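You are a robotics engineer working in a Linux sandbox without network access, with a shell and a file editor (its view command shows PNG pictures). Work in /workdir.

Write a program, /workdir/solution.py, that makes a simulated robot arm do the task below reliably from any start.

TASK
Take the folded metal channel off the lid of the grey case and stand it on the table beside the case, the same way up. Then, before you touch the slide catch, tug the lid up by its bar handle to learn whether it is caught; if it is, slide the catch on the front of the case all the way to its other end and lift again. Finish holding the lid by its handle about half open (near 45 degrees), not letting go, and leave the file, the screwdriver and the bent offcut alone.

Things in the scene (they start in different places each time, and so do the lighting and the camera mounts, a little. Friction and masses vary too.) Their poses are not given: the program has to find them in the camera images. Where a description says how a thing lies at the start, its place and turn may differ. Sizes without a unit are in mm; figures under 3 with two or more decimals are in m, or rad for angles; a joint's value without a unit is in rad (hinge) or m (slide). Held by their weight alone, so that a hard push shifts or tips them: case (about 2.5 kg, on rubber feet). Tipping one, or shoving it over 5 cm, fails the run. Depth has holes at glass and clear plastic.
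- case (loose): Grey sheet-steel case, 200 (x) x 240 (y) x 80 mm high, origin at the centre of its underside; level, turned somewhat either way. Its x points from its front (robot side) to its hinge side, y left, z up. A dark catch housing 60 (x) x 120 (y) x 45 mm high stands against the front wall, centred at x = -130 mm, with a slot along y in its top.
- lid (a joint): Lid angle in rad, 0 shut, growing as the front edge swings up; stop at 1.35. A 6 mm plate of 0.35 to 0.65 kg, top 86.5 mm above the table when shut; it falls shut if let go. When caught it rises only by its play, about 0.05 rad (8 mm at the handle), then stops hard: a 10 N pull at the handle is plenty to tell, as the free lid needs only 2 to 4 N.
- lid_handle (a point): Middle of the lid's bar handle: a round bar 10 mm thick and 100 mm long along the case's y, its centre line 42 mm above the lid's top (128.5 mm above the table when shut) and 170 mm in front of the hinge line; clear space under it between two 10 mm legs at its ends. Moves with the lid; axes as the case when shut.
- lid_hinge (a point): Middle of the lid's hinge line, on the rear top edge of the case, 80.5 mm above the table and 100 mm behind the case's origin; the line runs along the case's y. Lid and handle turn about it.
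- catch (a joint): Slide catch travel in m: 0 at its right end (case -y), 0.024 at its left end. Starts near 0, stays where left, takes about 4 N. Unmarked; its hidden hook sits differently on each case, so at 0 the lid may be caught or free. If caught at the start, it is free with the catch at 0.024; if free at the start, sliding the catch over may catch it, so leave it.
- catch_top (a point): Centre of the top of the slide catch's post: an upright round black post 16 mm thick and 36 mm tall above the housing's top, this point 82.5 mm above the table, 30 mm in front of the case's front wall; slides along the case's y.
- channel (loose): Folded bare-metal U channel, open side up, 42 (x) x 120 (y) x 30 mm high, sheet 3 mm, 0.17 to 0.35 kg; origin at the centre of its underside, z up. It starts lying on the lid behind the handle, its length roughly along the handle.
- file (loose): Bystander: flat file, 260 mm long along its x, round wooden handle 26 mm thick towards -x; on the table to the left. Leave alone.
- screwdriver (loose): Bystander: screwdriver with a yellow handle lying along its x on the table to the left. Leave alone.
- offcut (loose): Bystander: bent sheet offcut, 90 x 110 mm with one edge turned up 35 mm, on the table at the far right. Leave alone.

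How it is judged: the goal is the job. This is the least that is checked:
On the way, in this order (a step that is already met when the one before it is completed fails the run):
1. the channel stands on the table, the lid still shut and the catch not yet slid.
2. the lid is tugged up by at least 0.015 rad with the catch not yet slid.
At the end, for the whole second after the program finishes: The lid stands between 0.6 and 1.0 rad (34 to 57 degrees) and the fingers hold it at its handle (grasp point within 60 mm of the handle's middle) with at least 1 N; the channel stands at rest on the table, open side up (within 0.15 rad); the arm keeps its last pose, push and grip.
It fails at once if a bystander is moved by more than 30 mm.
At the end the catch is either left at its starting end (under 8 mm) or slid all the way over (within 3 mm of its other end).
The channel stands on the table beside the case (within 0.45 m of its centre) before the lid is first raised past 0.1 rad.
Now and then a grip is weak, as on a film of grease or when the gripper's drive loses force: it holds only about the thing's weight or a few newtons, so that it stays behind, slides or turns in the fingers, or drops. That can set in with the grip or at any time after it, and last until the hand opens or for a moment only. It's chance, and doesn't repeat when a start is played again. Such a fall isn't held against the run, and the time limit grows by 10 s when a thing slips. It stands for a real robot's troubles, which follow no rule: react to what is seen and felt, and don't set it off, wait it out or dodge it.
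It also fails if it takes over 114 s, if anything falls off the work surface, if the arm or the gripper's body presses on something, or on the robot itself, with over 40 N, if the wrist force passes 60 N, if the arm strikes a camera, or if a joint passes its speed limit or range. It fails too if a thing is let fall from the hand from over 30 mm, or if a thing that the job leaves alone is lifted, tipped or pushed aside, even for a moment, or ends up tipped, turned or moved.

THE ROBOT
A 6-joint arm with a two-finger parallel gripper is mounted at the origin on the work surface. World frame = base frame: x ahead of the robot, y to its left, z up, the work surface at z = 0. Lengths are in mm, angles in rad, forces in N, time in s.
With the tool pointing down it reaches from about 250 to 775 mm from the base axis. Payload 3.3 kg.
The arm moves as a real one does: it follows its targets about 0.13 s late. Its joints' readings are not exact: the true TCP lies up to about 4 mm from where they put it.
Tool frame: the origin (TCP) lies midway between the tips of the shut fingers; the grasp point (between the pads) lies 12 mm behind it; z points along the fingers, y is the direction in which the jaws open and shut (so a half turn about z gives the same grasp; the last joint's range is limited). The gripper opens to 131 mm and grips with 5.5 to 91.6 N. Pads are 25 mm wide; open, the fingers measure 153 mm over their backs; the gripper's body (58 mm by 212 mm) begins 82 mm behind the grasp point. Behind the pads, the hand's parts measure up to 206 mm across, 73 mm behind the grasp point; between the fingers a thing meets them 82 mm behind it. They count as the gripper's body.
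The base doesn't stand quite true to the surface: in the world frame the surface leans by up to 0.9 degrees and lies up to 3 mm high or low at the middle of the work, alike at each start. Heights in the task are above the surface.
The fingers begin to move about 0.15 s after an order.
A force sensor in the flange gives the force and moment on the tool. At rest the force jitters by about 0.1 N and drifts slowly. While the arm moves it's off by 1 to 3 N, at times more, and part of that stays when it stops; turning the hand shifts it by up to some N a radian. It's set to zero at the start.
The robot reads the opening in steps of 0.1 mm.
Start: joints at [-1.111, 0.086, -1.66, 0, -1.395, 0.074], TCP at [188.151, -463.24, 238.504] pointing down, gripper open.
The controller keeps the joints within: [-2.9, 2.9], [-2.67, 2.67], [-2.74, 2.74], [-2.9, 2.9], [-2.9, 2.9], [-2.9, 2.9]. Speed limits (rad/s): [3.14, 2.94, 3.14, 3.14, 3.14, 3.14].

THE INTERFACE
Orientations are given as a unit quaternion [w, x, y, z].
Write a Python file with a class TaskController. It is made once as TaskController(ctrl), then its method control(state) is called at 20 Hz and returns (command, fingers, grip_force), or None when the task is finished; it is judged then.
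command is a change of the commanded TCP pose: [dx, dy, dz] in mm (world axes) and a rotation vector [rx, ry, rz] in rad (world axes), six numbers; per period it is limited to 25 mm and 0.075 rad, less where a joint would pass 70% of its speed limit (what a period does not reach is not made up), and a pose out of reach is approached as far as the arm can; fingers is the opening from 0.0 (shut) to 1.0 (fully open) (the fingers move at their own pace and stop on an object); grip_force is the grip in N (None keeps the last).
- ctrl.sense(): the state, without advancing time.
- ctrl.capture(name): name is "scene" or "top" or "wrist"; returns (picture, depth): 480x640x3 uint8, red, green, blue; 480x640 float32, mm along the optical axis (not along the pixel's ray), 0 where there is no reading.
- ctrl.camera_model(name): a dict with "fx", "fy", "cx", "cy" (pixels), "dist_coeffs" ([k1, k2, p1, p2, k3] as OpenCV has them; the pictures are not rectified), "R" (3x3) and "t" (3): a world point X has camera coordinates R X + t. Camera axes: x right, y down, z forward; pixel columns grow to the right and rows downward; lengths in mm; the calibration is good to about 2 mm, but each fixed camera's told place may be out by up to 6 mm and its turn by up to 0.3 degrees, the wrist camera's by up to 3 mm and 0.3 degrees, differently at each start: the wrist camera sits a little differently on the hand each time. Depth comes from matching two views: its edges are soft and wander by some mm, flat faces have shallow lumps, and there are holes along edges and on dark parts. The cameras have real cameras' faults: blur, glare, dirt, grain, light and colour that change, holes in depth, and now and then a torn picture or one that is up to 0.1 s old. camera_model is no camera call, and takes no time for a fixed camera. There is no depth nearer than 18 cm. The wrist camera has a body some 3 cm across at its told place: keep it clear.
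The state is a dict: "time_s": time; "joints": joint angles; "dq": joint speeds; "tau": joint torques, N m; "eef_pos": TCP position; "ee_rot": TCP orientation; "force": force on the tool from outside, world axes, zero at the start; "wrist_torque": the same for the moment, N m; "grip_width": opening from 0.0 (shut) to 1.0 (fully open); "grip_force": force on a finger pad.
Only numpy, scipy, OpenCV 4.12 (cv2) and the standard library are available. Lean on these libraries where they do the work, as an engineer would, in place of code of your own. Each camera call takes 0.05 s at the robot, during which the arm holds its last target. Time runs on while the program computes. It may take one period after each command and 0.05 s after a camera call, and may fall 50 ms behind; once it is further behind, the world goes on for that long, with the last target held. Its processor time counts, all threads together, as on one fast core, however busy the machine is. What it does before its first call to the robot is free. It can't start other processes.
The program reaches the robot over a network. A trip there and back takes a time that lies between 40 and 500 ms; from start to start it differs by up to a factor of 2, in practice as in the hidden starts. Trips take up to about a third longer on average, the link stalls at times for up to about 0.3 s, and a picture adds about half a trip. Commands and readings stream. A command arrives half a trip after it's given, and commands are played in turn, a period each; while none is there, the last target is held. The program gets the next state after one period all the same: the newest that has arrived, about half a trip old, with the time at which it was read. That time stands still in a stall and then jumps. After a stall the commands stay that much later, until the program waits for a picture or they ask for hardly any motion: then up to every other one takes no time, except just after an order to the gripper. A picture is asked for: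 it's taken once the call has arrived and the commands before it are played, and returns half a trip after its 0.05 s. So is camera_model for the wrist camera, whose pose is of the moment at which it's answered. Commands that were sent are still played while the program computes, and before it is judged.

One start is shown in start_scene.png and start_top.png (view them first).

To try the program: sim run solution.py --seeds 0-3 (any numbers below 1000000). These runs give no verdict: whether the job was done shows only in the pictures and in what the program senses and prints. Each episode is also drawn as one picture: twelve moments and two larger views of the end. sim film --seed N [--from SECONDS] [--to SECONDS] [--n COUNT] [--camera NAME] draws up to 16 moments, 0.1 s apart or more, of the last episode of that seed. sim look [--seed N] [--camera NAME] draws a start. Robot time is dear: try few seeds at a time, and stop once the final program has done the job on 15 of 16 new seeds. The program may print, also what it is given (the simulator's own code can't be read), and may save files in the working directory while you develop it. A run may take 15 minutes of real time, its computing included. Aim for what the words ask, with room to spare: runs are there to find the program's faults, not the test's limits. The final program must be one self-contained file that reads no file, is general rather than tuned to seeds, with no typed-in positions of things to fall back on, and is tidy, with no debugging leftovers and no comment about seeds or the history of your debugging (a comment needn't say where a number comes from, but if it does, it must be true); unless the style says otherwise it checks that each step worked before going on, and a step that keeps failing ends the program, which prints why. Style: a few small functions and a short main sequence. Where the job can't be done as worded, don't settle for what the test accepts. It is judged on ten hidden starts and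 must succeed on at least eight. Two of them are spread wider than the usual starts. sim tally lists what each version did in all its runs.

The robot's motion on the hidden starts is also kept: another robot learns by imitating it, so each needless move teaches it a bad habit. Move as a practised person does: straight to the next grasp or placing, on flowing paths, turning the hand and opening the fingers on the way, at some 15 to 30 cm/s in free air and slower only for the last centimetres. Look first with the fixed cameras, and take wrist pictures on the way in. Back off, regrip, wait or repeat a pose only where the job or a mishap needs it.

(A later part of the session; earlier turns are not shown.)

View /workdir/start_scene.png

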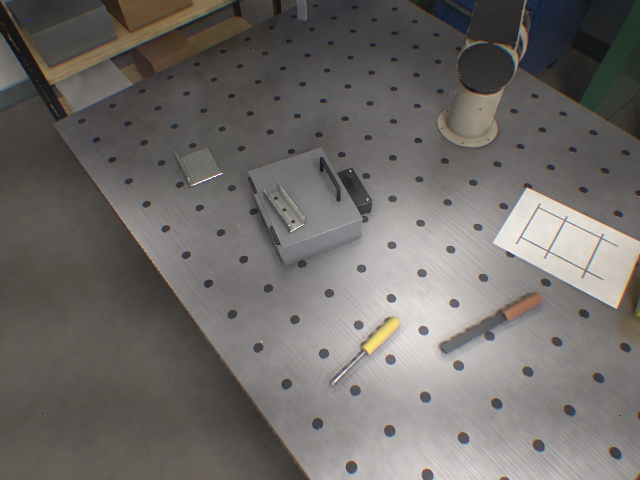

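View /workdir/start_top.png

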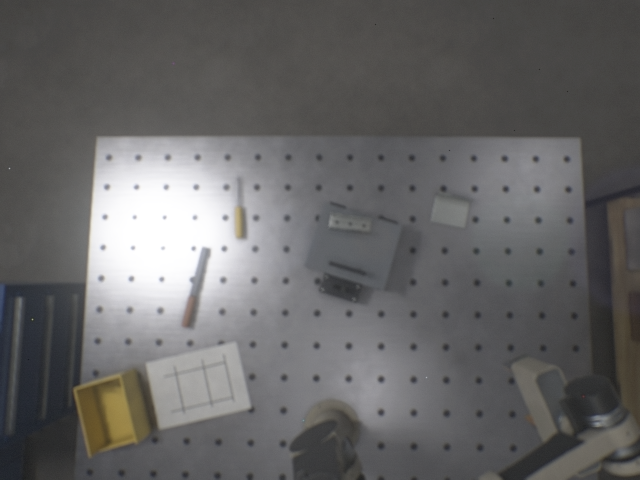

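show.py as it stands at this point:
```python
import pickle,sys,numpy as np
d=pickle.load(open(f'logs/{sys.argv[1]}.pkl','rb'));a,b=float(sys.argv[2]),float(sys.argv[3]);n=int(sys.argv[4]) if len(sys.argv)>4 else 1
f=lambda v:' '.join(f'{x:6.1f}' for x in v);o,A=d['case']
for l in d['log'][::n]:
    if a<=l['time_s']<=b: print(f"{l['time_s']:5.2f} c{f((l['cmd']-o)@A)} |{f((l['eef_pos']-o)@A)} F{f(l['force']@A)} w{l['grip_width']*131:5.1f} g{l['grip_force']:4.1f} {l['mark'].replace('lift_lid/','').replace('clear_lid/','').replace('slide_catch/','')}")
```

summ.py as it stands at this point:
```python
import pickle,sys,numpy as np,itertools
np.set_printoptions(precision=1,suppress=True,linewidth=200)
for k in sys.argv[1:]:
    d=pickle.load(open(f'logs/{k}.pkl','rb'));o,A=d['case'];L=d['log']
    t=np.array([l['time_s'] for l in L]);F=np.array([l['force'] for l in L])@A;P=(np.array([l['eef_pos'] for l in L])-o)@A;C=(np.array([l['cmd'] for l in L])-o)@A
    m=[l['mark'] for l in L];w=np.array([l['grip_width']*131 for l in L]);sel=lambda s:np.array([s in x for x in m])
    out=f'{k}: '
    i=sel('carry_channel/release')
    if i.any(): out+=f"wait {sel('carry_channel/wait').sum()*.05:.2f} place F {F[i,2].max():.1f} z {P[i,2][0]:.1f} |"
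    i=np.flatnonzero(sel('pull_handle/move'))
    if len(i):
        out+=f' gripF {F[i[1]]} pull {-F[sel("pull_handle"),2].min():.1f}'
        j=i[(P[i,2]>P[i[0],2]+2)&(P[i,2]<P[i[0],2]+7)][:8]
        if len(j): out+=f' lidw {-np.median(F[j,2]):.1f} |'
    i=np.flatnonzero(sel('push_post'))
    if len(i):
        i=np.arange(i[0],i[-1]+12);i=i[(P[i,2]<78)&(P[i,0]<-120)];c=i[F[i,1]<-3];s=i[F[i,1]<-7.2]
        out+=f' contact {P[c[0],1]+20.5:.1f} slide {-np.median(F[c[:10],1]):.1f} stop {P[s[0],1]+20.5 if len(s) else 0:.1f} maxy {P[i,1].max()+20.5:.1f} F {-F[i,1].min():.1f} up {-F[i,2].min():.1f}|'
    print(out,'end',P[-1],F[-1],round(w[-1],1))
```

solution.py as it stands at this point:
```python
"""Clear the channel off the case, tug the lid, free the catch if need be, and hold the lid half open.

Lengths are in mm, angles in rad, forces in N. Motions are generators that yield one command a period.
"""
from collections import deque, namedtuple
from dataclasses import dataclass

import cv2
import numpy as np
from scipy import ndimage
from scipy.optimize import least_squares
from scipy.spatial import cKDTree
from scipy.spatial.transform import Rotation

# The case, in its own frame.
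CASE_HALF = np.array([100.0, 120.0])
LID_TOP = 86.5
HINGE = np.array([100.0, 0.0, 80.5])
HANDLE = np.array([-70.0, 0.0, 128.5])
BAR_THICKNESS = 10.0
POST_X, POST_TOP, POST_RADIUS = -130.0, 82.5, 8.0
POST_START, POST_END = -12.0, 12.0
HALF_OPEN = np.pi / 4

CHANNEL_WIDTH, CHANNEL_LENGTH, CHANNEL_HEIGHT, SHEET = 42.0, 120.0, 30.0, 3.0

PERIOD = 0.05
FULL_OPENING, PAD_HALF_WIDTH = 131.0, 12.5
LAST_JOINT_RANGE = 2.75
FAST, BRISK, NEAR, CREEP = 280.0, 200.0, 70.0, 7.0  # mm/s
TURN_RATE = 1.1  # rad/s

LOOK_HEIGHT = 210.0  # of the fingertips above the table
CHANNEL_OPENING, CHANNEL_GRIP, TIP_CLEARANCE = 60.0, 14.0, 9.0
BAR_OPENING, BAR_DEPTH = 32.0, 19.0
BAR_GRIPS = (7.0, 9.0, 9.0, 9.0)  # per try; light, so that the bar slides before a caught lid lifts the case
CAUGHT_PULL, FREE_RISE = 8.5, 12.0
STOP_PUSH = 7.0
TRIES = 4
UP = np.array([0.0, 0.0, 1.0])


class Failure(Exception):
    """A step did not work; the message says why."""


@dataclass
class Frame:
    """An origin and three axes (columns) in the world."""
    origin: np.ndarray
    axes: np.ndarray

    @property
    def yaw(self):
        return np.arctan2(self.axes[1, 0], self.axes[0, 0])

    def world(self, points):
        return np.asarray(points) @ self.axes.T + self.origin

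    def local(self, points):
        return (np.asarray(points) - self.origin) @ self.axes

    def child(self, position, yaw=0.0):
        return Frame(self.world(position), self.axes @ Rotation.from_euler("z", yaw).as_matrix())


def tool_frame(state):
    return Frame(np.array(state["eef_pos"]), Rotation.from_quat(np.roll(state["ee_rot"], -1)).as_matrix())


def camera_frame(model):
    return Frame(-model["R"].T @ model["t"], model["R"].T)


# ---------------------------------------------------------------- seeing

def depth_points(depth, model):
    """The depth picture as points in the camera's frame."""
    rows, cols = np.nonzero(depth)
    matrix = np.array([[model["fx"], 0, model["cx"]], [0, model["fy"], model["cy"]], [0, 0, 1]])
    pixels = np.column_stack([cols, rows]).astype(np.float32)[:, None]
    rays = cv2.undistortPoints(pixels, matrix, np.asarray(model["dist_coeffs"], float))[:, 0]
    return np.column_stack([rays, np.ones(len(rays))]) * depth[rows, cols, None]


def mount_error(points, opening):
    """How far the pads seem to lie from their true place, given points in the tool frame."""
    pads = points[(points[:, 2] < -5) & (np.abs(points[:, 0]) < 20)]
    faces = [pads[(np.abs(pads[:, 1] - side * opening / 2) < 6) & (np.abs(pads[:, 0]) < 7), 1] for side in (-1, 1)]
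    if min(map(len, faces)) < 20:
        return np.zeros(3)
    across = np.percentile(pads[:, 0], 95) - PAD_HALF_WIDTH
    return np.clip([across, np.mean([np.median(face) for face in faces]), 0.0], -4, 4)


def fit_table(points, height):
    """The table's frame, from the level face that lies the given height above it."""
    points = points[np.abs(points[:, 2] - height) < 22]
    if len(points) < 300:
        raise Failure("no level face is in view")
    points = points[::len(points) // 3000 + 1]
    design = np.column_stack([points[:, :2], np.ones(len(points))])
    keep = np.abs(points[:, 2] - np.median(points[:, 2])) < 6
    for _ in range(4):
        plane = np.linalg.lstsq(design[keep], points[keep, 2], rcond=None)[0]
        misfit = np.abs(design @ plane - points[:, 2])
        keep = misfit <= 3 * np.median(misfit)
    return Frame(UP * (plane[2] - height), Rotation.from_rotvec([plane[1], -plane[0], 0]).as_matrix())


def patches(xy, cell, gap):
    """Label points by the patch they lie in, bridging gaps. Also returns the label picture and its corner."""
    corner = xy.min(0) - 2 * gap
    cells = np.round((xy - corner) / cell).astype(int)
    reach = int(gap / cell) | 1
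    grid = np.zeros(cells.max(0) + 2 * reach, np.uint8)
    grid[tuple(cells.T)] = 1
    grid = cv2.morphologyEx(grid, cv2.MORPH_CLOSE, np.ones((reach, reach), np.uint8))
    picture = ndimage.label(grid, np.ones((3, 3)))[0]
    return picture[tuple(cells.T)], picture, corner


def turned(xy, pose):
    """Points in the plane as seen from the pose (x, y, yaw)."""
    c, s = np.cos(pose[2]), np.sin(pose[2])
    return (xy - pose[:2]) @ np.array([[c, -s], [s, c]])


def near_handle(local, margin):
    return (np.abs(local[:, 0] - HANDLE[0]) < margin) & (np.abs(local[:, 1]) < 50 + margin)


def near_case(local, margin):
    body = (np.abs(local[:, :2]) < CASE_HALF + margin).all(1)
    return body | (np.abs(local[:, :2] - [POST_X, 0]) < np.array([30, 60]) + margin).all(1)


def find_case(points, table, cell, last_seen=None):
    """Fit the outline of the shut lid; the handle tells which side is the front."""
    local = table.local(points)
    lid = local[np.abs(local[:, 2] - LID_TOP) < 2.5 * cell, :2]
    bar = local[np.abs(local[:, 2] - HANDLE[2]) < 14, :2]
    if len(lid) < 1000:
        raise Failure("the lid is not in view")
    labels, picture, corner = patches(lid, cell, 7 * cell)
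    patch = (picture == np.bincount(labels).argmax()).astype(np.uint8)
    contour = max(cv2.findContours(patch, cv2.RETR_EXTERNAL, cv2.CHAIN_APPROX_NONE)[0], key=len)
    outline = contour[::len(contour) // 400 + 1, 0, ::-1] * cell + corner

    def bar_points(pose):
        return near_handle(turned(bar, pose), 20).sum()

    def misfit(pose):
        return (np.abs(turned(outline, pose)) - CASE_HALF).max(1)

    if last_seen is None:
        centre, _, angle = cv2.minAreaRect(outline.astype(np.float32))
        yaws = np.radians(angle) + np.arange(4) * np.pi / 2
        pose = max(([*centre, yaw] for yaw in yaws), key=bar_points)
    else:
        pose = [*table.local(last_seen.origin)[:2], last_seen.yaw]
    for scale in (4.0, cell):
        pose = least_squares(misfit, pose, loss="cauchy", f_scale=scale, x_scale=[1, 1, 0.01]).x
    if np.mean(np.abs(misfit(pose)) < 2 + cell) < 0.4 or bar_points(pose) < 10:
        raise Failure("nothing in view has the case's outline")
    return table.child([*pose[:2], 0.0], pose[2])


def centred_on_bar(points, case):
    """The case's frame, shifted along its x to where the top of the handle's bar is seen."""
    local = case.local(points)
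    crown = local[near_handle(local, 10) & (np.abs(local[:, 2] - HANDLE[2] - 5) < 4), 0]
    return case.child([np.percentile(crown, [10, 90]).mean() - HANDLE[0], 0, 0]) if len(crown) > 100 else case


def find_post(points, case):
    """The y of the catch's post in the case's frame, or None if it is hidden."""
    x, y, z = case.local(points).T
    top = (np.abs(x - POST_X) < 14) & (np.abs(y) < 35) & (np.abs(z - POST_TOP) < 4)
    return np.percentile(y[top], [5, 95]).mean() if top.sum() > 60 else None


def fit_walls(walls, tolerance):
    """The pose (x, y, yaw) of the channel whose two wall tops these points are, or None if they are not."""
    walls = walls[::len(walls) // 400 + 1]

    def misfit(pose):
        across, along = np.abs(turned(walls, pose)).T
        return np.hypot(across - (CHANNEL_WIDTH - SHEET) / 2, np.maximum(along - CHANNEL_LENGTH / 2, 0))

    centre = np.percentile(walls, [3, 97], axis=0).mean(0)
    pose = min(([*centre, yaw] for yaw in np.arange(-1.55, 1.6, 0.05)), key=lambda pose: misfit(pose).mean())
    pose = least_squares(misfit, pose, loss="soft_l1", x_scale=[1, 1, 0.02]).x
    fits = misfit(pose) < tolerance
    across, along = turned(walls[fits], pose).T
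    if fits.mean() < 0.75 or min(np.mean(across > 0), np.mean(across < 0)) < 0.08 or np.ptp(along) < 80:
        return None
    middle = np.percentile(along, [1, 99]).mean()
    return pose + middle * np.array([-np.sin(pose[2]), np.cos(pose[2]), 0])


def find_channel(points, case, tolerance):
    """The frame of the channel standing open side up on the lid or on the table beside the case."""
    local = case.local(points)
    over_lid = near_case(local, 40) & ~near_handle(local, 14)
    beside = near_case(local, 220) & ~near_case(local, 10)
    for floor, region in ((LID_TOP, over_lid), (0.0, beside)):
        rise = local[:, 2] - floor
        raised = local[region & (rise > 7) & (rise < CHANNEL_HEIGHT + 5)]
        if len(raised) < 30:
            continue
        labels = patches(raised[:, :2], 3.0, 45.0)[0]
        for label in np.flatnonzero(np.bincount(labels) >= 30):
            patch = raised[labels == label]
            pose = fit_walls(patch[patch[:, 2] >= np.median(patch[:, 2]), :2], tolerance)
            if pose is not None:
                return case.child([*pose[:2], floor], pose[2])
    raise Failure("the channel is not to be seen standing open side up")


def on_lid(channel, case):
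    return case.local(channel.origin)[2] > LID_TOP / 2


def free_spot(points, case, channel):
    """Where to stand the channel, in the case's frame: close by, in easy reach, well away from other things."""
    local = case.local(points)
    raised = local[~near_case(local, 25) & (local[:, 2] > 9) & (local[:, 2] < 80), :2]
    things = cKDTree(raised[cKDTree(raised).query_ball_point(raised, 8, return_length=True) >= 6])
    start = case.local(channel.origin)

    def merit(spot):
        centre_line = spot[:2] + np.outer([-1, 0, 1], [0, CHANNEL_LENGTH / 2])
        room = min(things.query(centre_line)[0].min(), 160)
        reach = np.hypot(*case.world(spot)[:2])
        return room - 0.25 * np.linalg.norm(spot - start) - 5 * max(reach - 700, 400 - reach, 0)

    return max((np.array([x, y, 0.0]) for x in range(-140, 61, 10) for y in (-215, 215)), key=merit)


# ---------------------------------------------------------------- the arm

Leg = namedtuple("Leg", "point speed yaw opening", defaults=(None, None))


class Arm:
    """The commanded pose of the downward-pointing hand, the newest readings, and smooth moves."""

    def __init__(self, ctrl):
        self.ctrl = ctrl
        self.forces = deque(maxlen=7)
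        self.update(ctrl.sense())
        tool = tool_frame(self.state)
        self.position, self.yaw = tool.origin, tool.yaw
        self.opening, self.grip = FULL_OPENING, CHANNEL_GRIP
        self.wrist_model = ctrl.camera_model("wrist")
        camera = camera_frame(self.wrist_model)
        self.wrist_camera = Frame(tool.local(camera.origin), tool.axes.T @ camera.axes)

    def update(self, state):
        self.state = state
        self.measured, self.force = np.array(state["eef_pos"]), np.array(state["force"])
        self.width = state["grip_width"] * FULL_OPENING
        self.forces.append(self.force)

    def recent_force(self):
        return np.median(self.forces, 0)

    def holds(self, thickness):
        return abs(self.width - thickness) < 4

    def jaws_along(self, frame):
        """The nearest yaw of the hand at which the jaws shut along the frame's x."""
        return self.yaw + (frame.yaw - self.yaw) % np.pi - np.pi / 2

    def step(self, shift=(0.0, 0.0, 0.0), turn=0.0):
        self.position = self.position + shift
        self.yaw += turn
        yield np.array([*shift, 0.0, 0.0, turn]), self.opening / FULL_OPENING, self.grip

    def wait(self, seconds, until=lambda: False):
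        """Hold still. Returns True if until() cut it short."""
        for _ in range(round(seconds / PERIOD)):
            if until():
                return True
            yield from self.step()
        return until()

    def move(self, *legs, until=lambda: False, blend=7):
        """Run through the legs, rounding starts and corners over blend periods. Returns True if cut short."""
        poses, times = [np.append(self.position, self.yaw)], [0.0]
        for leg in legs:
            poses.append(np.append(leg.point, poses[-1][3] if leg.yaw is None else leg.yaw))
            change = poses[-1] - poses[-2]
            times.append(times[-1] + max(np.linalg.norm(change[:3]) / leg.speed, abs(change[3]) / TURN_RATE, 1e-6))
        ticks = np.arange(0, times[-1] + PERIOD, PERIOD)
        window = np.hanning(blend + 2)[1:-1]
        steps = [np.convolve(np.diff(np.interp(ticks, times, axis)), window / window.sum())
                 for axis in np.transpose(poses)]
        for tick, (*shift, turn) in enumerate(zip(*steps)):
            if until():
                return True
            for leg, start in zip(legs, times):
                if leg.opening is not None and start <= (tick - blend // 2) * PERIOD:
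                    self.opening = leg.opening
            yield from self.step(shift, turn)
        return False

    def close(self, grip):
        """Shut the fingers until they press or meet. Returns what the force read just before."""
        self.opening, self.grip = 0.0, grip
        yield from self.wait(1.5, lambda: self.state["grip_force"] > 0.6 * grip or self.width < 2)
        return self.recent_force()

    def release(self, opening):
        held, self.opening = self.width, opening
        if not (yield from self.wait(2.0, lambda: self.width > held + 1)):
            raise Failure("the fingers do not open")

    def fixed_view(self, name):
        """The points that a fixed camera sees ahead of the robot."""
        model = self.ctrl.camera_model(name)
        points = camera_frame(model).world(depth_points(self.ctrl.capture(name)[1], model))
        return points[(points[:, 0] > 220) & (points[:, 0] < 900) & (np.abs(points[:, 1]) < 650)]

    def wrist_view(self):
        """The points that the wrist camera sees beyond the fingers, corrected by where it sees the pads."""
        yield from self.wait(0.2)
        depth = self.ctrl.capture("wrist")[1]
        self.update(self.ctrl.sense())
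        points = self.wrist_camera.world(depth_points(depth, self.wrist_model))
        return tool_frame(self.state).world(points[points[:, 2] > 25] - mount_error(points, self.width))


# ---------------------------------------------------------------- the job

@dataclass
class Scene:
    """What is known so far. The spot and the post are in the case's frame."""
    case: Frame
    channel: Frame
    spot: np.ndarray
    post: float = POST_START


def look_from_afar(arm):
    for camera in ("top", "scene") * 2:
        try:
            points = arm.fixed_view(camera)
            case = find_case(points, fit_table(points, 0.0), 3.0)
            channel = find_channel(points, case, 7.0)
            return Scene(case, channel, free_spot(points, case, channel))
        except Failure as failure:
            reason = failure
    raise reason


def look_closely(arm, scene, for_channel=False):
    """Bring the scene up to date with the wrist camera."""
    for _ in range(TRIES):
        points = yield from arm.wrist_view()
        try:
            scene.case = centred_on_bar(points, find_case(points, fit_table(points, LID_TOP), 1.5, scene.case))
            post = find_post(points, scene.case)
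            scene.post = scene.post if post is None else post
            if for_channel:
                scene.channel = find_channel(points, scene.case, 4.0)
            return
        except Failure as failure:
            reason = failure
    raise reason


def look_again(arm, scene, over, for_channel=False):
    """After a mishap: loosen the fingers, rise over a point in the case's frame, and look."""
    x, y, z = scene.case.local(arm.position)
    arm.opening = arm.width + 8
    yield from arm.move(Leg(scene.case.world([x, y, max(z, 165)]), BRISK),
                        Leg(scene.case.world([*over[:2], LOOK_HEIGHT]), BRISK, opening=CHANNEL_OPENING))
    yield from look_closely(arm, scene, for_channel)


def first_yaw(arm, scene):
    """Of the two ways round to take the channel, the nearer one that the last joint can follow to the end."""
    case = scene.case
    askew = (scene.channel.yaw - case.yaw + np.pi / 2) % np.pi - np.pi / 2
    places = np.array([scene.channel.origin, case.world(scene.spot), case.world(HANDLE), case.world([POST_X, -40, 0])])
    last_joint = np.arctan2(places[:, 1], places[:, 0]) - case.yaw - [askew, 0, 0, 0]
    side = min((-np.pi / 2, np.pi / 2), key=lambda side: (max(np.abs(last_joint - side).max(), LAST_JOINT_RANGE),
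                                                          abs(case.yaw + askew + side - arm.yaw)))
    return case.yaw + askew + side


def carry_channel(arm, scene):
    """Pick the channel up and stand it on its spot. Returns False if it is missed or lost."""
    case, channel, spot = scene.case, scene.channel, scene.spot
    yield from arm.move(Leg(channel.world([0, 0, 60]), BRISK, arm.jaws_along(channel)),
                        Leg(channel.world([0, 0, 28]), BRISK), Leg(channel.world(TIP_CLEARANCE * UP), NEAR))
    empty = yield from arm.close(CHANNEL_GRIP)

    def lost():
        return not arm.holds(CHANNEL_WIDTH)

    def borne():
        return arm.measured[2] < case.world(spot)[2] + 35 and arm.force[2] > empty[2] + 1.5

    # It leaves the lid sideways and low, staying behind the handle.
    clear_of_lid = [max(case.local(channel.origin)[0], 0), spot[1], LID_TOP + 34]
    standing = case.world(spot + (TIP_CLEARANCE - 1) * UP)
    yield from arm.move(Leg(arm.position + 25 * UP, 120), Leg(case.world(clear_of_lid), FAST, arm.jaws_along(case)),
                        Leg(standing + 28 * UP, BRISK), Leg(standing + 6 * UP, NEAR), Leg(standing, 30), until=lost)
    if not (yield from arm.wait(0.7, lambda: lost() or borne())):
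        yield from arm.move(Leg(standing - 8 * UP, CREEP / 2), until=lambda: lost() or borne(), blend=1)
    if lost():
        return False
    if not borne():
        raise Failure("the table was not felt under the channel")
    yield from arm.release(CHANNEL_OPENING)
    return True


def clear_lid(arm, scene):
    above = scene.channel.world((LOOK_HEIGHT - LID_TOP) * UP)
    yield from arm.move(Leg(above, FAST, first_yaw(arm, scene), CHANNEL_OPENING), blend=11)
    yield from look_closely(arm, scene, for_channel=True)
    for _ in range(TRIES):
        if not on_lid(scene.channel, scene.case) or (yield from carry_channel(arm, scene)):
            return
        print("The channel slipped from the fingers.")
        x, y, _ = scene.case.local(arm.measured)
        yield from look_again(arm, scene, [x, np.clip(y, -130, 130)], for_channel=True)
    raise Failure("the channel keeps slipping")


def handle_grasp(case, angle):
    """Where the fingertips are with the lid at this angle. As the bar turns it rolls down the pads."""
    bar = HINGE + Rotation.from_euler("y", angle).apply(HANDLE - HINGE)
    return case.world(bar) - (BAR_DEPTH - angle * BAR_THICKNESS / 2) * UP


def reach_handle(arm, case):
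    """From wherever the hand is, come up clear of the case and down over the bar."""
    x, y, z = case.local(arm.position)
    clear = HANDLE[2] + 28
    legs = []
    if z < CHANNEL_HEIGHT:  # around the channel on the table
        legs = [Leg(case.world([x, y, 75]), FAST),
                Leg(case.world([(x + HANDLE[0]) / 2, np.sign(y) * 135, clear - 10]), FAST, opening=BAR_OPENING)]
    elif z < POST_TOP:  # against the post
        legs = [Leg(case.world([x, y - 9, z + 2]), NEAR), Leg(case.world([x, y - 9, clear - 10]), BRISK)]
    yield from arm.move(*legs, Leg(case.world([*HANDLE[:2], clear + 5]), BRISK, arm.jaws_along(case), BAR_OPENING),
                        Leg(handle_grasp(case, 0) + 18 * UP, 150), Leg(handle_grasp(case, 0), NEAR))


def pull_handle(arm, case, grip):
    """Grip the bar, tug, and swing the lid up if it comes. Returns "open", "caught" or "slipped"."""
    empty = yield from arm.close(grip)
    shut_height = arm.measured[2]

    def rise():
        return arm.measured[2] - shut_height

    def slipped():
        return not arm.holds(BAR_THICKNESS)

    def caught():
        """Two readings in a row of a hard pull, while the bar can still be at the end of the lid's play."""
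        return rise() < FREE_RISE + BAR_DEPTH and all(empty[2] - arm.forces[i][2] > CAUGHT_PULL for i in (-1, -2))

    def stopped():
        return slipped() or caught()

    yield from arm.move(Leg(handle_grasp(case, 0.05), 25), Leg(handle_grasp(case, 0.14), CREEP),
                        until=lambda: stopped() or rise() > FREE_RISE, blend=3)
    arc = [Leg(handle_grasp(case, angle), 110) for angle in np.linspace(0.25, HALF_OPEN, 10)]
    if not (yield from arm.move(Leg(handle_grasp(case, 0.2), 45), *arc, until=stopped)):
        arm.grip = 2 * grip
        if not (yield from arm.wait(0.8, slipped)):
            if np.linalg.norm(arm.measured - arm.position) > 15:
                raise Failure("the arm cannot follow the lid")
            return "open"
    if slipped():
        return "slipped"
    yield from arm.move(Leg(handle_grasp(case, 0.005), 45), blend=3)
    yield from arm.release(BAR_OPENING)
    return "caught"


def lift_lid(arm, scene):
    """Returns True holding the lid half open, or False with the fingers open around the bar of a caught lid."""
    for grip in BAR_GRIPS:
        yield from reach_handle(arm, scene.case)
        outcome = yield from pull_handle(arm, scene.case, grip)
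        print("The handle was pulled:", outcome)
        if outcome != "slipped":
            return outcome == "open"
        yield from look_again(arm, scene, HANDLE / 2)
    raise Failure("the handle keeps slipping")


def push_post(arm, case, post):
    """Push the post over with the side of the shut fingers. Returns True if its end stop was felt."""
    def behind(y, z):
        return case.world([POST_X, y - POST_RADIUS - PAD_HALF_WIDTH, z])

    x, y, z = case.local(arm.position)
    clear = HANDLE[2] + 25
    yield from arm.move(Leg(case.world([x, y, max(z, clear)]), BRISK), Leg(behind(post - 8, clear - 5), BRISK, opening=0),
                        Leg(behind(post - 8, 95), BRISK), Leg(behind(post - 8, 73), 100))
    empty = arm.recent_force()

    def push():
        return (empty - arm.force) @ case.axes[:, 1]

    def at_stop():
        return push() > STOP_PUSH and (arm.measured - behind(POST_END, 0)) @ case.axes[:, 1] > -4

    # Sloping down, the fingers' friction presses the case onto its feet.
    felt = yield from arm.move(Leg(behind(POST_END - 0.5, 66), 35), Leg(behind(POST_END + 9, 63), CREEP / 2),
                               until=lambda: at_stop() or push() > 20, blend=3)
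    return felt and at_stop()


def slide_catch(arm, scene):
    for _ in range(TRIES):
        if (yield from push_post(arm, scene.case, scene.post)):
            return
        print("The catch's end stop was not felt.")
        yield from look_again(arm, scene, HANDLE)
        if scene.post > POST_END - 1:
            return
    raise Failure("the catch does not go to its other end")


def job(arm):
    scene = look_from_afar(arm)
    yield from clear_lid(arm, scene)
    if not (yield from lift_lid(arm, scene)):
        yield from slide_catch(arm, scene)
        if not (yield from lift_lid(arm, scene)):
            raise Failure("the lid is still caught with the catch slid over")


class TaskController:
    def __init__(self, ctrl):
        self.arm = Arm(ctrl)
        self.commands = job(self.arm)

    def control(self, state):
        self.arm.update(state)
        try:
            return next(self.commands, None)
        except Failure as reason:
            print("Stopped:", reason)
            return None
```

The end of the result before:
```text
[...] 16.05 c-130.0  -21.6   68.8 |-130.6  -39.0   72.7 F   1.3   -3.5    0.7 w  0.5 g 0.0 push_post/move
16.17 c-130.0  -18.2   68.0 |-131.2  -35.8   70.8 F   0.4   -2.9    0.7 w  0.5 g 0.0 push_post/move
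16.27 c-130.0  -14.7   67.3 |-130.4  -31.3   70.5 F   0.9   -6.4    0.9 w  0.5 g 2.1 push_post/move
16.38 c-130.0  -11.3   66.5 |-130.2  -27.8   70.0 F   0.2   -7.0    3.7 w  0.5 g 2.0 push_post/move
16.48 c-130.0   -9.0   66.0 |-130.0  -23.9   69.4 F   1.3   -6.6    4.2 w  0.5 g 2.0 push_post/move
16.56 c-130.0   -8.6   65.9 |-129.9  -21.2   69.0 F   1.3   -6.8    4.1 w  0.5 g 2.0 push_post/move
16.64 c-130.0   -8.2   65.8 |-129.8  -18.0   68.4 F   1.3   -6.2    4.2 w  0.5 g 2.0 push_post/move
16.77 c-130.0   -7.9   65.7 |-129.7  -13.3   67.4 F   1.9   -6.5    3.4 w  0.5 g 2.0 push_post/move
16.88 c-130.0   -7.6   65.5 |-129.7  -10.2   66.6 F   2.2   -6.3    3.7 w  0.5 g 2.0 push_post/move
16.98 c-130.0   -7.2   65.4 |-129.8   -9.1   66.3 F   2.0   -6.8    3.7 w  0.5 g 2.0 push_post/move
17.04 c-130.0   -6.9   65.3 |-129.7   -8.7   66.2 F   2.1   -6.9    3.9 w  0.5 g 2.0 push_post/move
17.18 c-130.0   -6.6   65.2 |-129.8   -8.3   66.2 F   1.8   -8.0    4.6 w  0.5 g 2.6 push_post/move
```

```bash
cd /workdir; python3 - <<'E'
s=open('solution.py').read()
def rep(a,b):
    global s
    assert s.count(a)==1,a
    s=s.replace(a,b)
rep('(TIP_CLEARANCE - 1)','(TIP_CLEARANCE - 0.4)')
rep('(BAR_DEPTH - angle * BAR_THICKNESS / 2)','(BAR_DEPTH - BAR_ROLL * angle)')
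rep('BAR_OPENING, BAR_DEPTH = 32.0, 19.0\n','BAR_OPENING, BAR_DEPTH = 32.0, 19.0\nBAR_ROLL = 3.0  # mm per rad; the bar partly rolls and partly slides as it turns between the pads\n')
rep(' As the bar turns it rolls down the pads."""','"""')
rep('''    shut_height = arm.measured[2]
''','''    shut_height = arm.measured[2]
    swing = handle_grasp(case, 0.1) - handle_grasp(case, 0.0)
    swing /= np.linalg.norm(swing)
''')
rep('''        return rise() < FREE_RISE + BAR_DEPTH and all(empty[2] - arm.forces[i][2] > CAUGHT_PULL for i in (-1, -2))''','''        pull = min((empty - arm.forces[i]) @ swing for i in (-1, -2))
        return pull > CAUGHT_PULL and rise() < FREE_RISE + BAR_DEPTH''')
rep('''    return case.child([np.percentile(crown, [10, 90]).mean() - HANDLE[0], 0, 0]) if len(crown) > 100 else case
''','''    if len(crown) < 100:
        return case
    # Seen from over the lid, the crown leans a little towards the camera.
    return case.child([np.percentile(crown, [10, 90]).mean() - 0.7 - HANDLE[0], 0, 0])
''')
open('solution.py','w').write(s)
E
cat > inject.py <<'E'
_B2=TaskController
class TaskController(_B2):
    def control(s,st):
        r=super().control(st)
        if r is None or not hasattr(s.arm,'case'): return r
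        if not hasattr(s,'done'): s.done=set(); s.n=0; s.mode=MODE(s.arm.case.origin)
        m=s.log[-1]['mark']; x,y,z=s.arm.case.local(s.arm.position); held=s.arm.opening==0
        ch={'a':z>112,'b':abs(y)>135,'c':abs(y)>200 and z<90,'-':False}[s.mode[0]]; h={'d':z>180,'e':z>116,'-':False}[s.mode[1]]
        if held and 'carry_channel/move' in m and ch and 1 not in s.done: s.done.add(1); s.n=6; s.o=46; print('drop channel',st['time_s'],x,y,z)
        if held and 'pull_handle/move' in m and h and 2 not in s.done: s.done.add(2); s.n=8; s.o=(13 if s.mode[1]=='e' else 40); print('drop bar',st['time_s'])
        if s.n>0: s.n-=1; return r[0],s.o/131,r[2]
        return r
E
(cat solution.py hook.py; echo "MODE=lambda o: 'ae' if o[1]>40 else ('bd' if o[1]>0 else 'c-')"; cat inject.py) > dev.py; sim run dev.py --seeds 0-2
```

```text
seed 0: ran (30.54 s, 0.25 s of it while the program computed)
  peaks (forces smoothed over 0.04 s; joint_speed as a share of its limit): {'wrist_N': 22.38, 'joint_speed': 0.29}
  printed:
    t 4.1 case [612.3   53.83  -0.32] 0.207 ch [ -8.65 -40.02  86.5 ] -0.32 post -12.1 spot [ -50. -215.    0.]
    drop channel 6.0167 -8.64919392212343 -42.40369617825004 112.47183742074697
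    The channel slipped from the fingers.
    t 8.5 case [612.79  53.9    1.06] 0.211 ch [-12.02 -58.19  86.5 ] -0.27 post -12.1 spot [ -50. -215.    0.]
    drop bar 16.0083
    The handle was pulled: caught
    The handle was pulled: open
    log 14
seed 1: ran (13.02 s, 0.63 s of it while the program computed)
  peaks (forces smoothed over 0.04 s; joint_speed as a share of its limit): {'wrist_N': 5.98, 'joint_speed': 0.42}
  printed:
    t 4.0 case [554.26  11.75  -0.15] 0.498 ch [17.29 18.21 86.5 ] -0.77 post -12.1 spot [-140. -215.    0.]
    drop channel 6.5417 17.229341114342695 -147.33737028011808 120.49965948020375
    The channel slipped from the fingers.
    Stopped: the channel is not to be seen standing open side up
    log 12
seed 2: ran (27.5 s, 0.33 s of it while the program computed)
  peaks (forces smoothed over 0.04 s; joint_speed as a share of its limit): {'wrist_N': 27.24, 'joint_speed': 0.47}
  printed:
    t 3.9 case [593.09 -12.9   -0.28] 0.074 ch [ 7.01 12.05 86.5 ] -1.08 post -11.0 spot [ -30. -215.    0.]
    drop channel 7.175 -10.223495438403209 -214.975814530696 81.79360980879744
    The channel slipped from the fingers.
    t 10.8 case [592.8  -15.45   0.01] 0.081 ch [  -9.91 -221.68    0.  ] -0.01 post -11.0 spot [ -30. -215.    0.]
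    The handle was pulled: caught
    The handle was pulled: open
    log 13
seed 0 drawn, picture: /workdir/pics/film_21_0.png
seed 1 drawn, picture: /workdir/pics/film_21_1.png
seed 2 drawn, picture: /workdir/pics/film_21_2.png
3 run
```

View /workdir/pics/film_21_1.png

```bash
cd /workdir; python3 summ.py 13 14; python3 show.py 14 15.8 19 2; python3 show.py 13 7 9.2 1; python3 show.py 12 6.3 8.6 2
```

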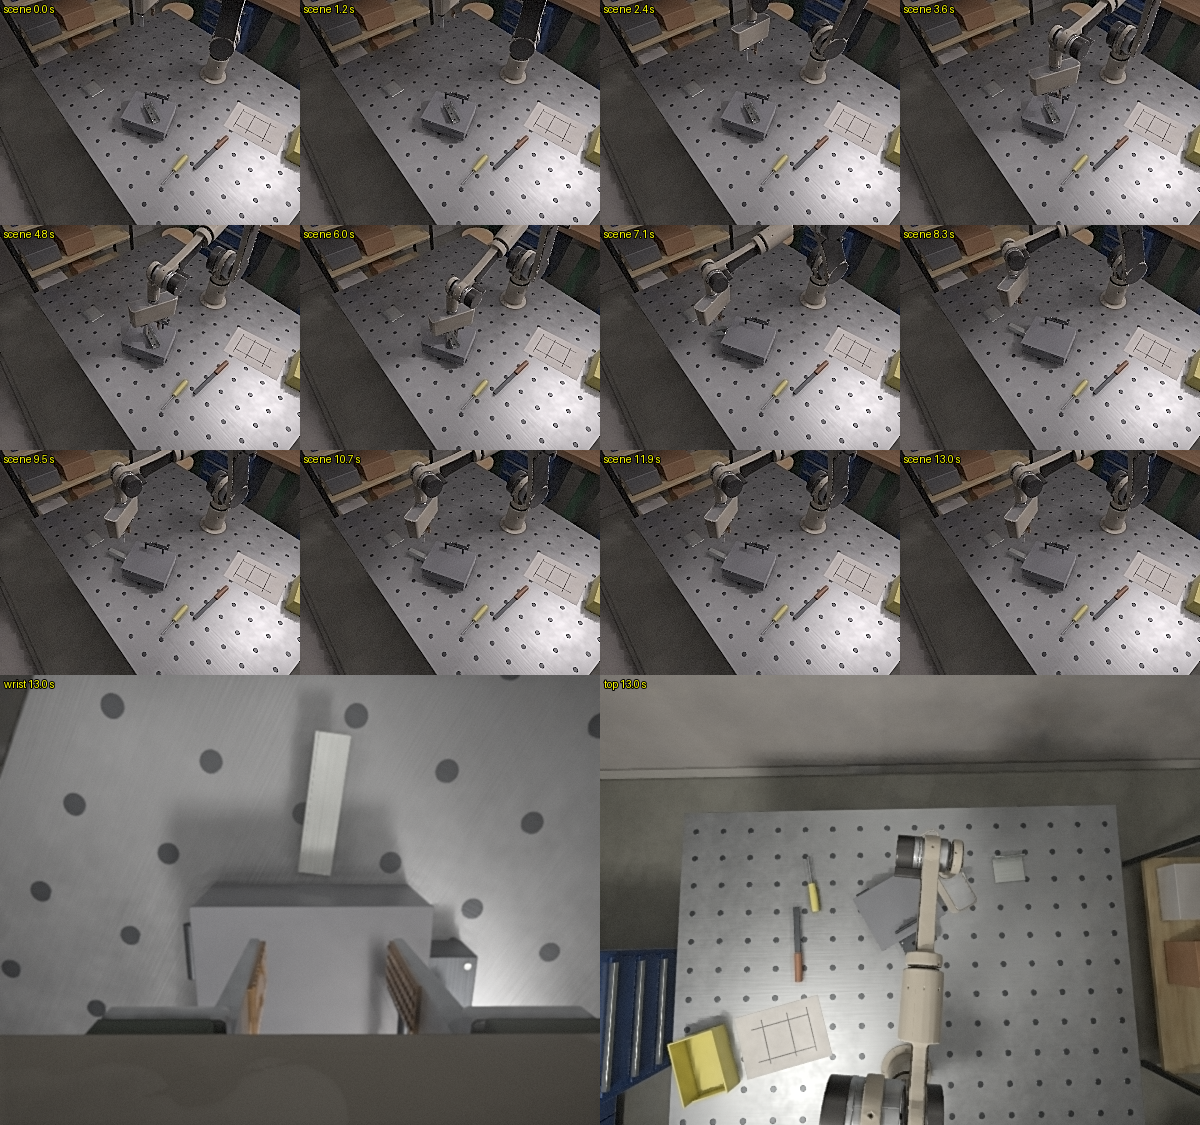

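```text
13:  gripF [-2.9 -0.4  5.1] pull 14.0 lidw 5.0 | contact -6.6 slide 5.1 stop 14.6 maxy 15.3 F 12.4 up 0.9| end [ 13.   -0.2 219.7] [-5.2  2.   1.7] 9.5
14: wait 0.20 place F 22.2 z 11.1 | gripF [-7.1 -1.2 13.3] pull 15.8 lidw 4.7 | contact -8.6 slide 5.0 stop 14.2 maxy 14.5 F 13.9 up 0.9| end [ 12.3   0.5 218.1] [-3.2  5.2  1. ] 9.5
15.81 c -69.1   -0.2  111.9 | -70.5   -0.5  110.0 F  -7.7   -1.4   13.4 w  9.8 g 7.0 pull_handle/move
15.92 c -68.3   -0.2  114.3 | -70.5   -0.5  110.0 F  -7.7   -1.2   13.4 w  9.8 g 7.0 pull_handle/move
16.01 c -67.6   -0.2  116.7 | -70.5   -0.5  110.0 F  -7.5   -1.0   13.4 w  9.8 g 7.0 pull_handle/move
16.09 c -67.1   -0.2  118.3 | -70.5   -0.5  110.0 F  -7.6   -1.1   13.6 w  9.8 g 7.0 pull_handle/move
16.23 c -66.8   -0.2  119.0 | -70.6   -0.5  110.0 F  -4.2   -1.5    9.6 w  9.8 g 7.0 pull_handle/move
16.32 c -66.6   -0.2  119.7 | -70.5   -0.5  110.5 F  -0.1   -2.2   -4.0 w  9.7 g 7.0 pull_handle/move
16.40 c -66.3   -0.2  120.3 | -70.0   -0.5  112.5 F  -1.4   -1.5   -3.6 w  9.7 g 7.0 pull_handle/move
16.52 c -66.1   -0.2  121.0 | -68.5   -0.5  115.8 F  -1.9   -0.2   -2.9 w 12.5 g 1.5 pull_handle/move
16.62 c -65.8   -0.2  121.6 | -67.9   -0.5  117.2 F  -2.6   -1.8   -2.7 w 13.0 g 1.9 pull_handle/move
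16.71 c -65.6   -0.2  122.3 | -67.6   -0.5  117.9 F  -2.8   -1.3   -2.7 w 13.1 g 2.0 pull_handle/move
16.82 c -65.3   -0.2  122.9 | -67.3   -0.5  118.7 F  -3.3   -1.6   -2.7 w 13.1 g 2.4 pull_handle/move
16.92 c -65.1   -0.2  123.6 | -68.1   -0.4  119.3 F  -2.2   -1.7   -3.9 w  9.7 g 7.0 pull_handle/move
17.02 c -64.8   -0.2  124.2 | -67.8   -0.4  119.9 F  -7.1   -0.9   -1.4 w  9.8 g 7.0 pull_handle/move
17.12 c -64.6   -0.2  124.9 | -67.6   -0.4  120.5 F  -6.9   -0.4   -1.1 w  9.8 g 7.0 pull_handle/move
17.22 c -64.3   -0.2  125.6 | -67.5   -0.4  121.0 F  -6.6   -0.6   -5.6 w  9.8 g 7.0 pull_handle/move
17.29 c -64.4   -0.2  125.3 | -67.4   -0.4  121.2 F  -6.0   -1.1   -8.3 w  9.8 g 7.0 pull_handle/move
17.40 c -65.7   -0.2  121.6 | -67.3   -0.4  121.6 F  -4.4   -0.9  -13.3 w  9.8 g 7.0 pull_handle/move
17.51 c -67.1   -0.2  117.4 | -66.7   -0.3  122.2 F  -3.8   -1.7  -15.1 w  9.7 g 7.0 pull_handle/move
17.62 c -68.6   -0.2  113.1 | -65.8   -0.3  123.4 F  -3.3   -0.4  -14.9 w  9.7 g 7.0 pull_handle/move
17.72 c -69.5   -0.2  110.5 | -65.0   -0.3  124.4 F  -2.8    0.3  -14.3 w  9.7 g 7.0 pull_handle/move
17.81 c -69.5   -0.2  110.4 | -65.0   -0.3  124.7 F  -2.7   -0.2  -14.2 w  9.7 g 7.0 pull_handle/release/wait
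17.92 c -69.5   -0.2  110.4 | -65.4   -0.3  123.1 F  -6.8    0.2   -0.4 w  9.8 g 7.0 pull_handle/release/wait
18.02 c -69.5   -0.2  110.4 | -66.4   -0.3  119.9 F  -7.0   -1.7   -1.2 w  9.8 g 7.0 pull_handle/release/wait
18.10 c -69.5   -0.2  110.4 | -67.2   -0.3  117.1 F  -5.6   -3.7   -1.4 w  9.8 g 7.0 pull_handle/release/wait
18.22 c -69.5   -0.2  110.4 | -67.4   -0.3  115.9 F  -6.6   -3.3    8.3 w  9.8 g 7.0 pull_handle/release/wait
18.29 c -69.5   -0.2  110.7 | -66.4   -0.3  115.9 F   1.6   -1.0    0.2 w 13.6 g 0.0 push_post/move
18.40 c -69.5   -0.2  116.1 | -65.6   -0.4  115.4 F   1.6   -0.5    0.4 w 29.2 g 0.0 push_post/move
18.52 c -69.8   -0.3  130.5 | -67.5   -0.2  113.9 F   1.1   -0.6    0.1 w 31.8 g 0.0 push_post/move
18.62 c -73.3   -2.7  145.5 | -68.2   -0.2  113.1 F   1.2   -0.4    0.3 w 31.9 g 0.0 push_post/move
18.69 c -84.3  -10.0  151.4 | -68.4   -0.2  112.9 F   1.1   -0.5   -0.1 w 32.1 g 0.0 push_post/move
18.78 c-100.1  -20.7  151.0 | -68.5   -0.2  112.8 F   1.3   -0.3    0.2 w 32.1 g 0.0 push_post/move
18.91 c-115.9  -31.2  148.7 | -72.4    0.1  117.6 F   1.3   -0.8   -2.2 w 32.1 g 0.0 push_post/move
 7.03 c   0.3 -210.8  107.1 |   6.0 -128.2  120.9 F  -0.3    0.6   -3.5 w 42.0 g14.0 carry_channel/move
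 7.08 c  -3.3 -212.3   99.1 |   6.0 -139.8  120.9 F  -0.3   -0.4   -3.3 w 42.0 g14.0 carry_channel/move
 7.12 c  -7.2 -212.6   90.2 |   5.9 -151.4  120.9 F   1.1   -0.8   -2.6 w 42.0 g14.0 carry_channel/move
 7.17 c -11.3 -212.5   81.1 |   5.9 -162.9  120.9 F   0.5   -0.7   -3.1 w 42.0 g14.0 carry_channel/move
 7.22 c -15.3 -212.5   72.0 |   5.8 -174.3  120.7 F  -0.5   -0.8   -2.5 w 42.0 g14.0 carry_channel/move
 7.28 c -19.4 -212.4   62.8 |   5.7 -185.2  120.0 F  -0.2   -3.3   -0.2 w 42.0 g14.0 carry_channel/move
 7.33 c -23.3 -212.4   53.9 |   4.9 -194.7  118.4 F  -0.6   -2.0   -2.0 w 41.8 g14.0 carry_channel/move
 7.37 c -26.6 -212.4   45.8 |   2.8 -200.9  115.8 F  -1.1   -1.7   -1.2 w 42.0 g14.0 carry_channel/move
 7.42 c -29.1 -212.3   38.8 |   0.9 -206.6  111.8 F  -0.3   -2.7   -1.5 w 42.0 g14.0 carry_channel/move
 7.47 c -30.5 -212.3   33.3 |  -0.5 -210.8  106.5 F   1.1   -2.4   -1.1 w 42.0 g14.0 carry_channel/move
 7.51 c -31.1 -212.3   28.9 |  -2.6 -212.6  100.7 F   1.8   -2.0   -2.4 w 42.0 g14.0 carry_channel/move
 7.58 c -31.2 -212.3   25.2 |  -7.9 -213.5   89.4 F   1.0   -1.5   -1.6 w 42.0 g14.0 carry_channel/move
 7.62 c -31.1 -212.3   21.8 | -12.1 -213.5   80.5 F  -0.2   -1.1    0.2 w 44.4 g 0.0 carry_channel/move
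 7.67 c -31.1 -212.3   18.5 | -16.2 -213.5   71.7 F   0.3   -1.4    0.6 w 45.5 g 0.0 carry_channel/move
 7.73 c -31.1 -212.3   15.7 | -20.6 -213.4   61.6 F  -1.0   -0.8   -0.7 w 45.8 g 0.0 carry_channel/move
 7.77 c -31.0 -212.3   13.3 | -23.0 -213.3   56.1 F  -1.9   -0.1   -0.8 w 46.0 g 0.0 carry_channel/move
 7.79 c -31.0 -212.3   11.4 | -24.6 -213.2   52.2 F  -1.3   -0.0   -0.4 w 46.0 g 0.0 carry_channel/move
 7.88 c -31.0 -212.3   10.0 | -28.7 -213.0   39.9 F  -1.6   -1.7    0.1 w 45.7 g 0.0 carry_channel/move
 7.92 c -31.0 -212.3    9.0 | -29.5 -213.0   35.4 F  -1.3   -0.8    0.3 w 40.9 g 0.0 carry_channel/move
 7.97 c -31.0 -212.3    9.3 | -30.0 -213.0   31.3 F  -0.7   -1.2    0.2 w 33.2 g 0.0 look_again/move
 8.01 c -31.0 -212.3   10.9 | -30.2 -212.9   27.6 F  -0.5   -0.4    0.8 w 24.4 g 0.0 look_again/move
 8.07 c -31.0 -212.3   14.7 | -30.1 -212.9   22.4 F   3.2    0.5    2.7 w  9.4 g 2.2 look_again/move
 8.13 c -31.0 -212.3   20.9 | -29.8 -213.0   19.2 F   1.6    1.2   26.1 w  2.9 g12.8 look_again/move
 8.16 c -31.0 -212.3   29.3 | -29.6 -213.3   18.2 F  -3.9   -1.3   22.5 w  2.9 g14.1 look_again/move
 8.21 c -31.0 -212.4   39.0 | -29.3 -213.5   17.2 F  -6.0    1.3   26.1 w  2.9 g14.1 look_again/move
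 8.24 c -31.0 -212.4   49.0 | -29.1 -213.7   16.7 F  -6.0    1.2   27.0 w  2.9 g14.1 look_again/move
 8.31 c -31.0 -212.4   59.0 | -28.6 -214.0   15.6 F  -5.3    1.0   26.6 w  2.9 g14.1 look_again/move
 8.34 c -31.0 -212.4   69.0 | -28.5 -214.0   15.3 F  -5.5    0.4   26.7 w  2.9 g14.1 look_again/move
 8.43 c -31.1 -212.4   79.0 | -28.9 -213.8   14.7 F   0.3   -1.6    2.4 w  8.0 g 0.0 look_again/move
 8.48 c -31.1 -212.4   89.0 | -29.6 -213.5   14.5 F   1.5   -1.4   -1.1 w 19.1 g 0.0 look_again/move
 8.51 c -31.1 -212.5   99.0 | -30.5 -213.2   15.3 F   0.4   -1.5   -1.9 w 24.5 g 0.0 look_again/move
 8.54 c -31.1 -212.5  109.0 | -32.4 -212.4   17.3 F   0.8   -0.4   -2.3 w 31.9 g 0.0 look_again/move
 8.62 c -31.1 -212.5  119.0 | -35.3 -211.2   28.8 F  -1.0   -0.6   -2.6 w 39.6 g 0.0 look_again/move
 8.66 c -31.1 -212.5  129.0 | -34.9 -211.4   35.5 F   0.1   -0.1   -1.8 w 40.4 g 0.0 look_again/move
 8.70 c -31.1 -212.4  138.9 | -34.1 -211.8   44.5 F   0.3   -0.9   -0.6 w 40.9 g 0.0 look_again/move
 8.78 c -31.1 -211.6  148.4 | -32.9 -212.4   60.8 F  -0.3   -1.5   -0.2 w 41.1 g 0.0 look_again/move
 8.81 c -31.1 -209.3  157.0 | -32.7 -212.5   67.7 F  -0.3   -1.5    0.4 w 41.2 g 0.0 look_again/move
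 8.87 c -31.0 -204.9  164.4 | -32.6 -212.7   79.5 F  -0.6   -0.7    0.5 w 41.2 g 0.0 look_again/move
 8.93 c -30.9 -198.5  170.5 | -32.6 -212.7   91.0 F  -0.8   -0.2   -0.7 w 41.2 g 0.0 look_again/move
 8.96 c -30.8 -190.6  175.8 | -32.6 -212.7   97.6 F  -1.5   -0.9   -0.7 w 41.2 g 0.0 look_again/move
 9.03 c -30.6 -182.0  180.6 | -32.7 -212.8  110.9 F  -1.3   -1.4   -0.7 w 41.2 g 0.0 look_again/move
 9.07 c -30.5 -173.1  185.3 | -32.6 -212.9  120.9 F  -0.9   -1.3   -0.2 w 41.2 g 0.0 look_again/move
 9.13 c -30.3 -164.3  190.0 | -32.6 -212.9  132.3 F  -0.2   -1.8   -1.2 w 41.2 g 0.0 look_again/move
 9.16 c -30.1 -155.5  194.7 | -32.7 -212.9  137.1 F   0.1   -1.8   -1.0 w 41.2 g 0.0 look_again/move
 6.31 c  17.2  -77.3  120.5 |  13.3   17.7  102.0 F  -4.1    2.2   -5.1 w 42.0 g14.0 carry_channel/move
 6.40 c  17.2 -105.3  120.5 |  15.2    9.4  111.7 F  -2.8    4.2   -3.9 w 42.0 g14.0 carry_channel/move
 6.49 c  17.2 -133.3  120.5 |  17.2   -7.7  119.8 F  -3.0    1.4   -3.2 w 42.0 g14.0 carry_channel/move
 6.62 c  17.2 -161.3  120.5 |  17.7  -39.7  122.2 F  -2.3    1.7   -4.2 w 42.0 g14.0 carry_channel/move
 6.72 c  16.7 -188.4  120.2 |  17.3  -67.3  121.6 F  -4.7   -1.1   -2.4 w 42.0 g14.0 carry_channel/move
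 6.81 c  11.3 -207.8  117.3 |  17.2  -93.0  121.3 F  -1.6    1.3   -5.7 w 42.0 g14.0 carry_channel/move
 6.91 c  -2.1 -214.6  110.2 |  17.2 -121.1  121.4 F  -2.3    0.9   -4.3 w 42.0 g14.0 carry_channel/move
 7.01 c -19.5 -215.0  100.9 |  17.3 -149.1  121.5 F  -1.6    0.7   -0.5 w 43.7 g 0.0 carry_channel/move
 7.10 c -37.1 -215.0   91.5 |  17.3 -174.6  121.8 F   0.1    0.9    1.0 w 45.7 g 0.0 carry_channel/move
 7.20 c -54.8 -214.9   82.1 |  14.6 -198.2  119.8 F   0.8   -0.0   -0.0 w 46.0 g 0.0 carry_channel/move
 7.32 c -72.4 -214.9   72.7 |   1.9 -212.0  113.1 F   0.3   -1.4    1.6 w 42.2 g 0.0 carry_channel/move
 7.42 c -72.4 -214.9   74.7 | -13.4 -215.5  103.1 F   1.1   -0.6   -0.5 w 22.5 g 0.0 look_again/move
 7.52 c -72.4 -214.9   84.7 | -31.4 -215.3   93.5 F   0.4    0.3    0.4 w  3.9 g 0.0 look_again/move
 7.61 c -72.4 -214.9  102.7 | -47.4 -215.4   85.5 F   0.6    0.3   -0.7 w  0.6 g 0.0 look_again/move
 7.68 c -72.4 -214.9  122.7 | -60.3 -215.3   79.0 F  -1.0   -1.6    0.1 w  0.5 g 0.0 look_again/move
 7.78 c -72.3 -214.7  142.5 | -71.2 -214.4   74.3 F  -1.2   -0.2   -0.9 w  0.8 g 0.0 look_again/move
 7.92 c -69.6 -211.4  159.7 | -72.3 -215.1   80.5 F   0.1   -0.1   -1.3 w 23.9 g 0.0 look_again/move
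 8.02 c -61.9 -201.6  171.3 | -73.4 -214.1   95.0 F   0.4    1.8    0.1 w 38.8 g 0.0 look_again/move
 8.12 c -50.8 -187.6  179.5 | -72.4 -215.2  115.5 F   1.3    0.5    0.1 w 40.9 g 0.0 look_again/move
 8.21 c -39.3 -173.2  187.1 | -72.1 -215.6  134.2 F   1.4    1.3   -1.3 w 41.2 g 0.0 look_again/move
 8.31 c -27.8 -158.7  194.8 | -71.4 -214.8  152.5 F  -0.5    0.6    0.9 w 41.2 g 0.0 look_again/move
 8.39 c -16.6 -144.5  202.3 | -67.4 -209.7  164.5 F  -0.4   -1.3    1.1 w 41.2 g 0.0 look_again/move
 8.52 c  -8.3 -134.1  207.8 | -55.2 -193.7  176.7 F  -0.3    0.4    0.2 w 53.5 g 0.0 look_again/move
 8.60 c  -5.2 -130.3  209.9 | -45.4 -180.9  183.1 F   0.6    1.8   -1.0 w 58.9 g 0.0 look_again/move
```

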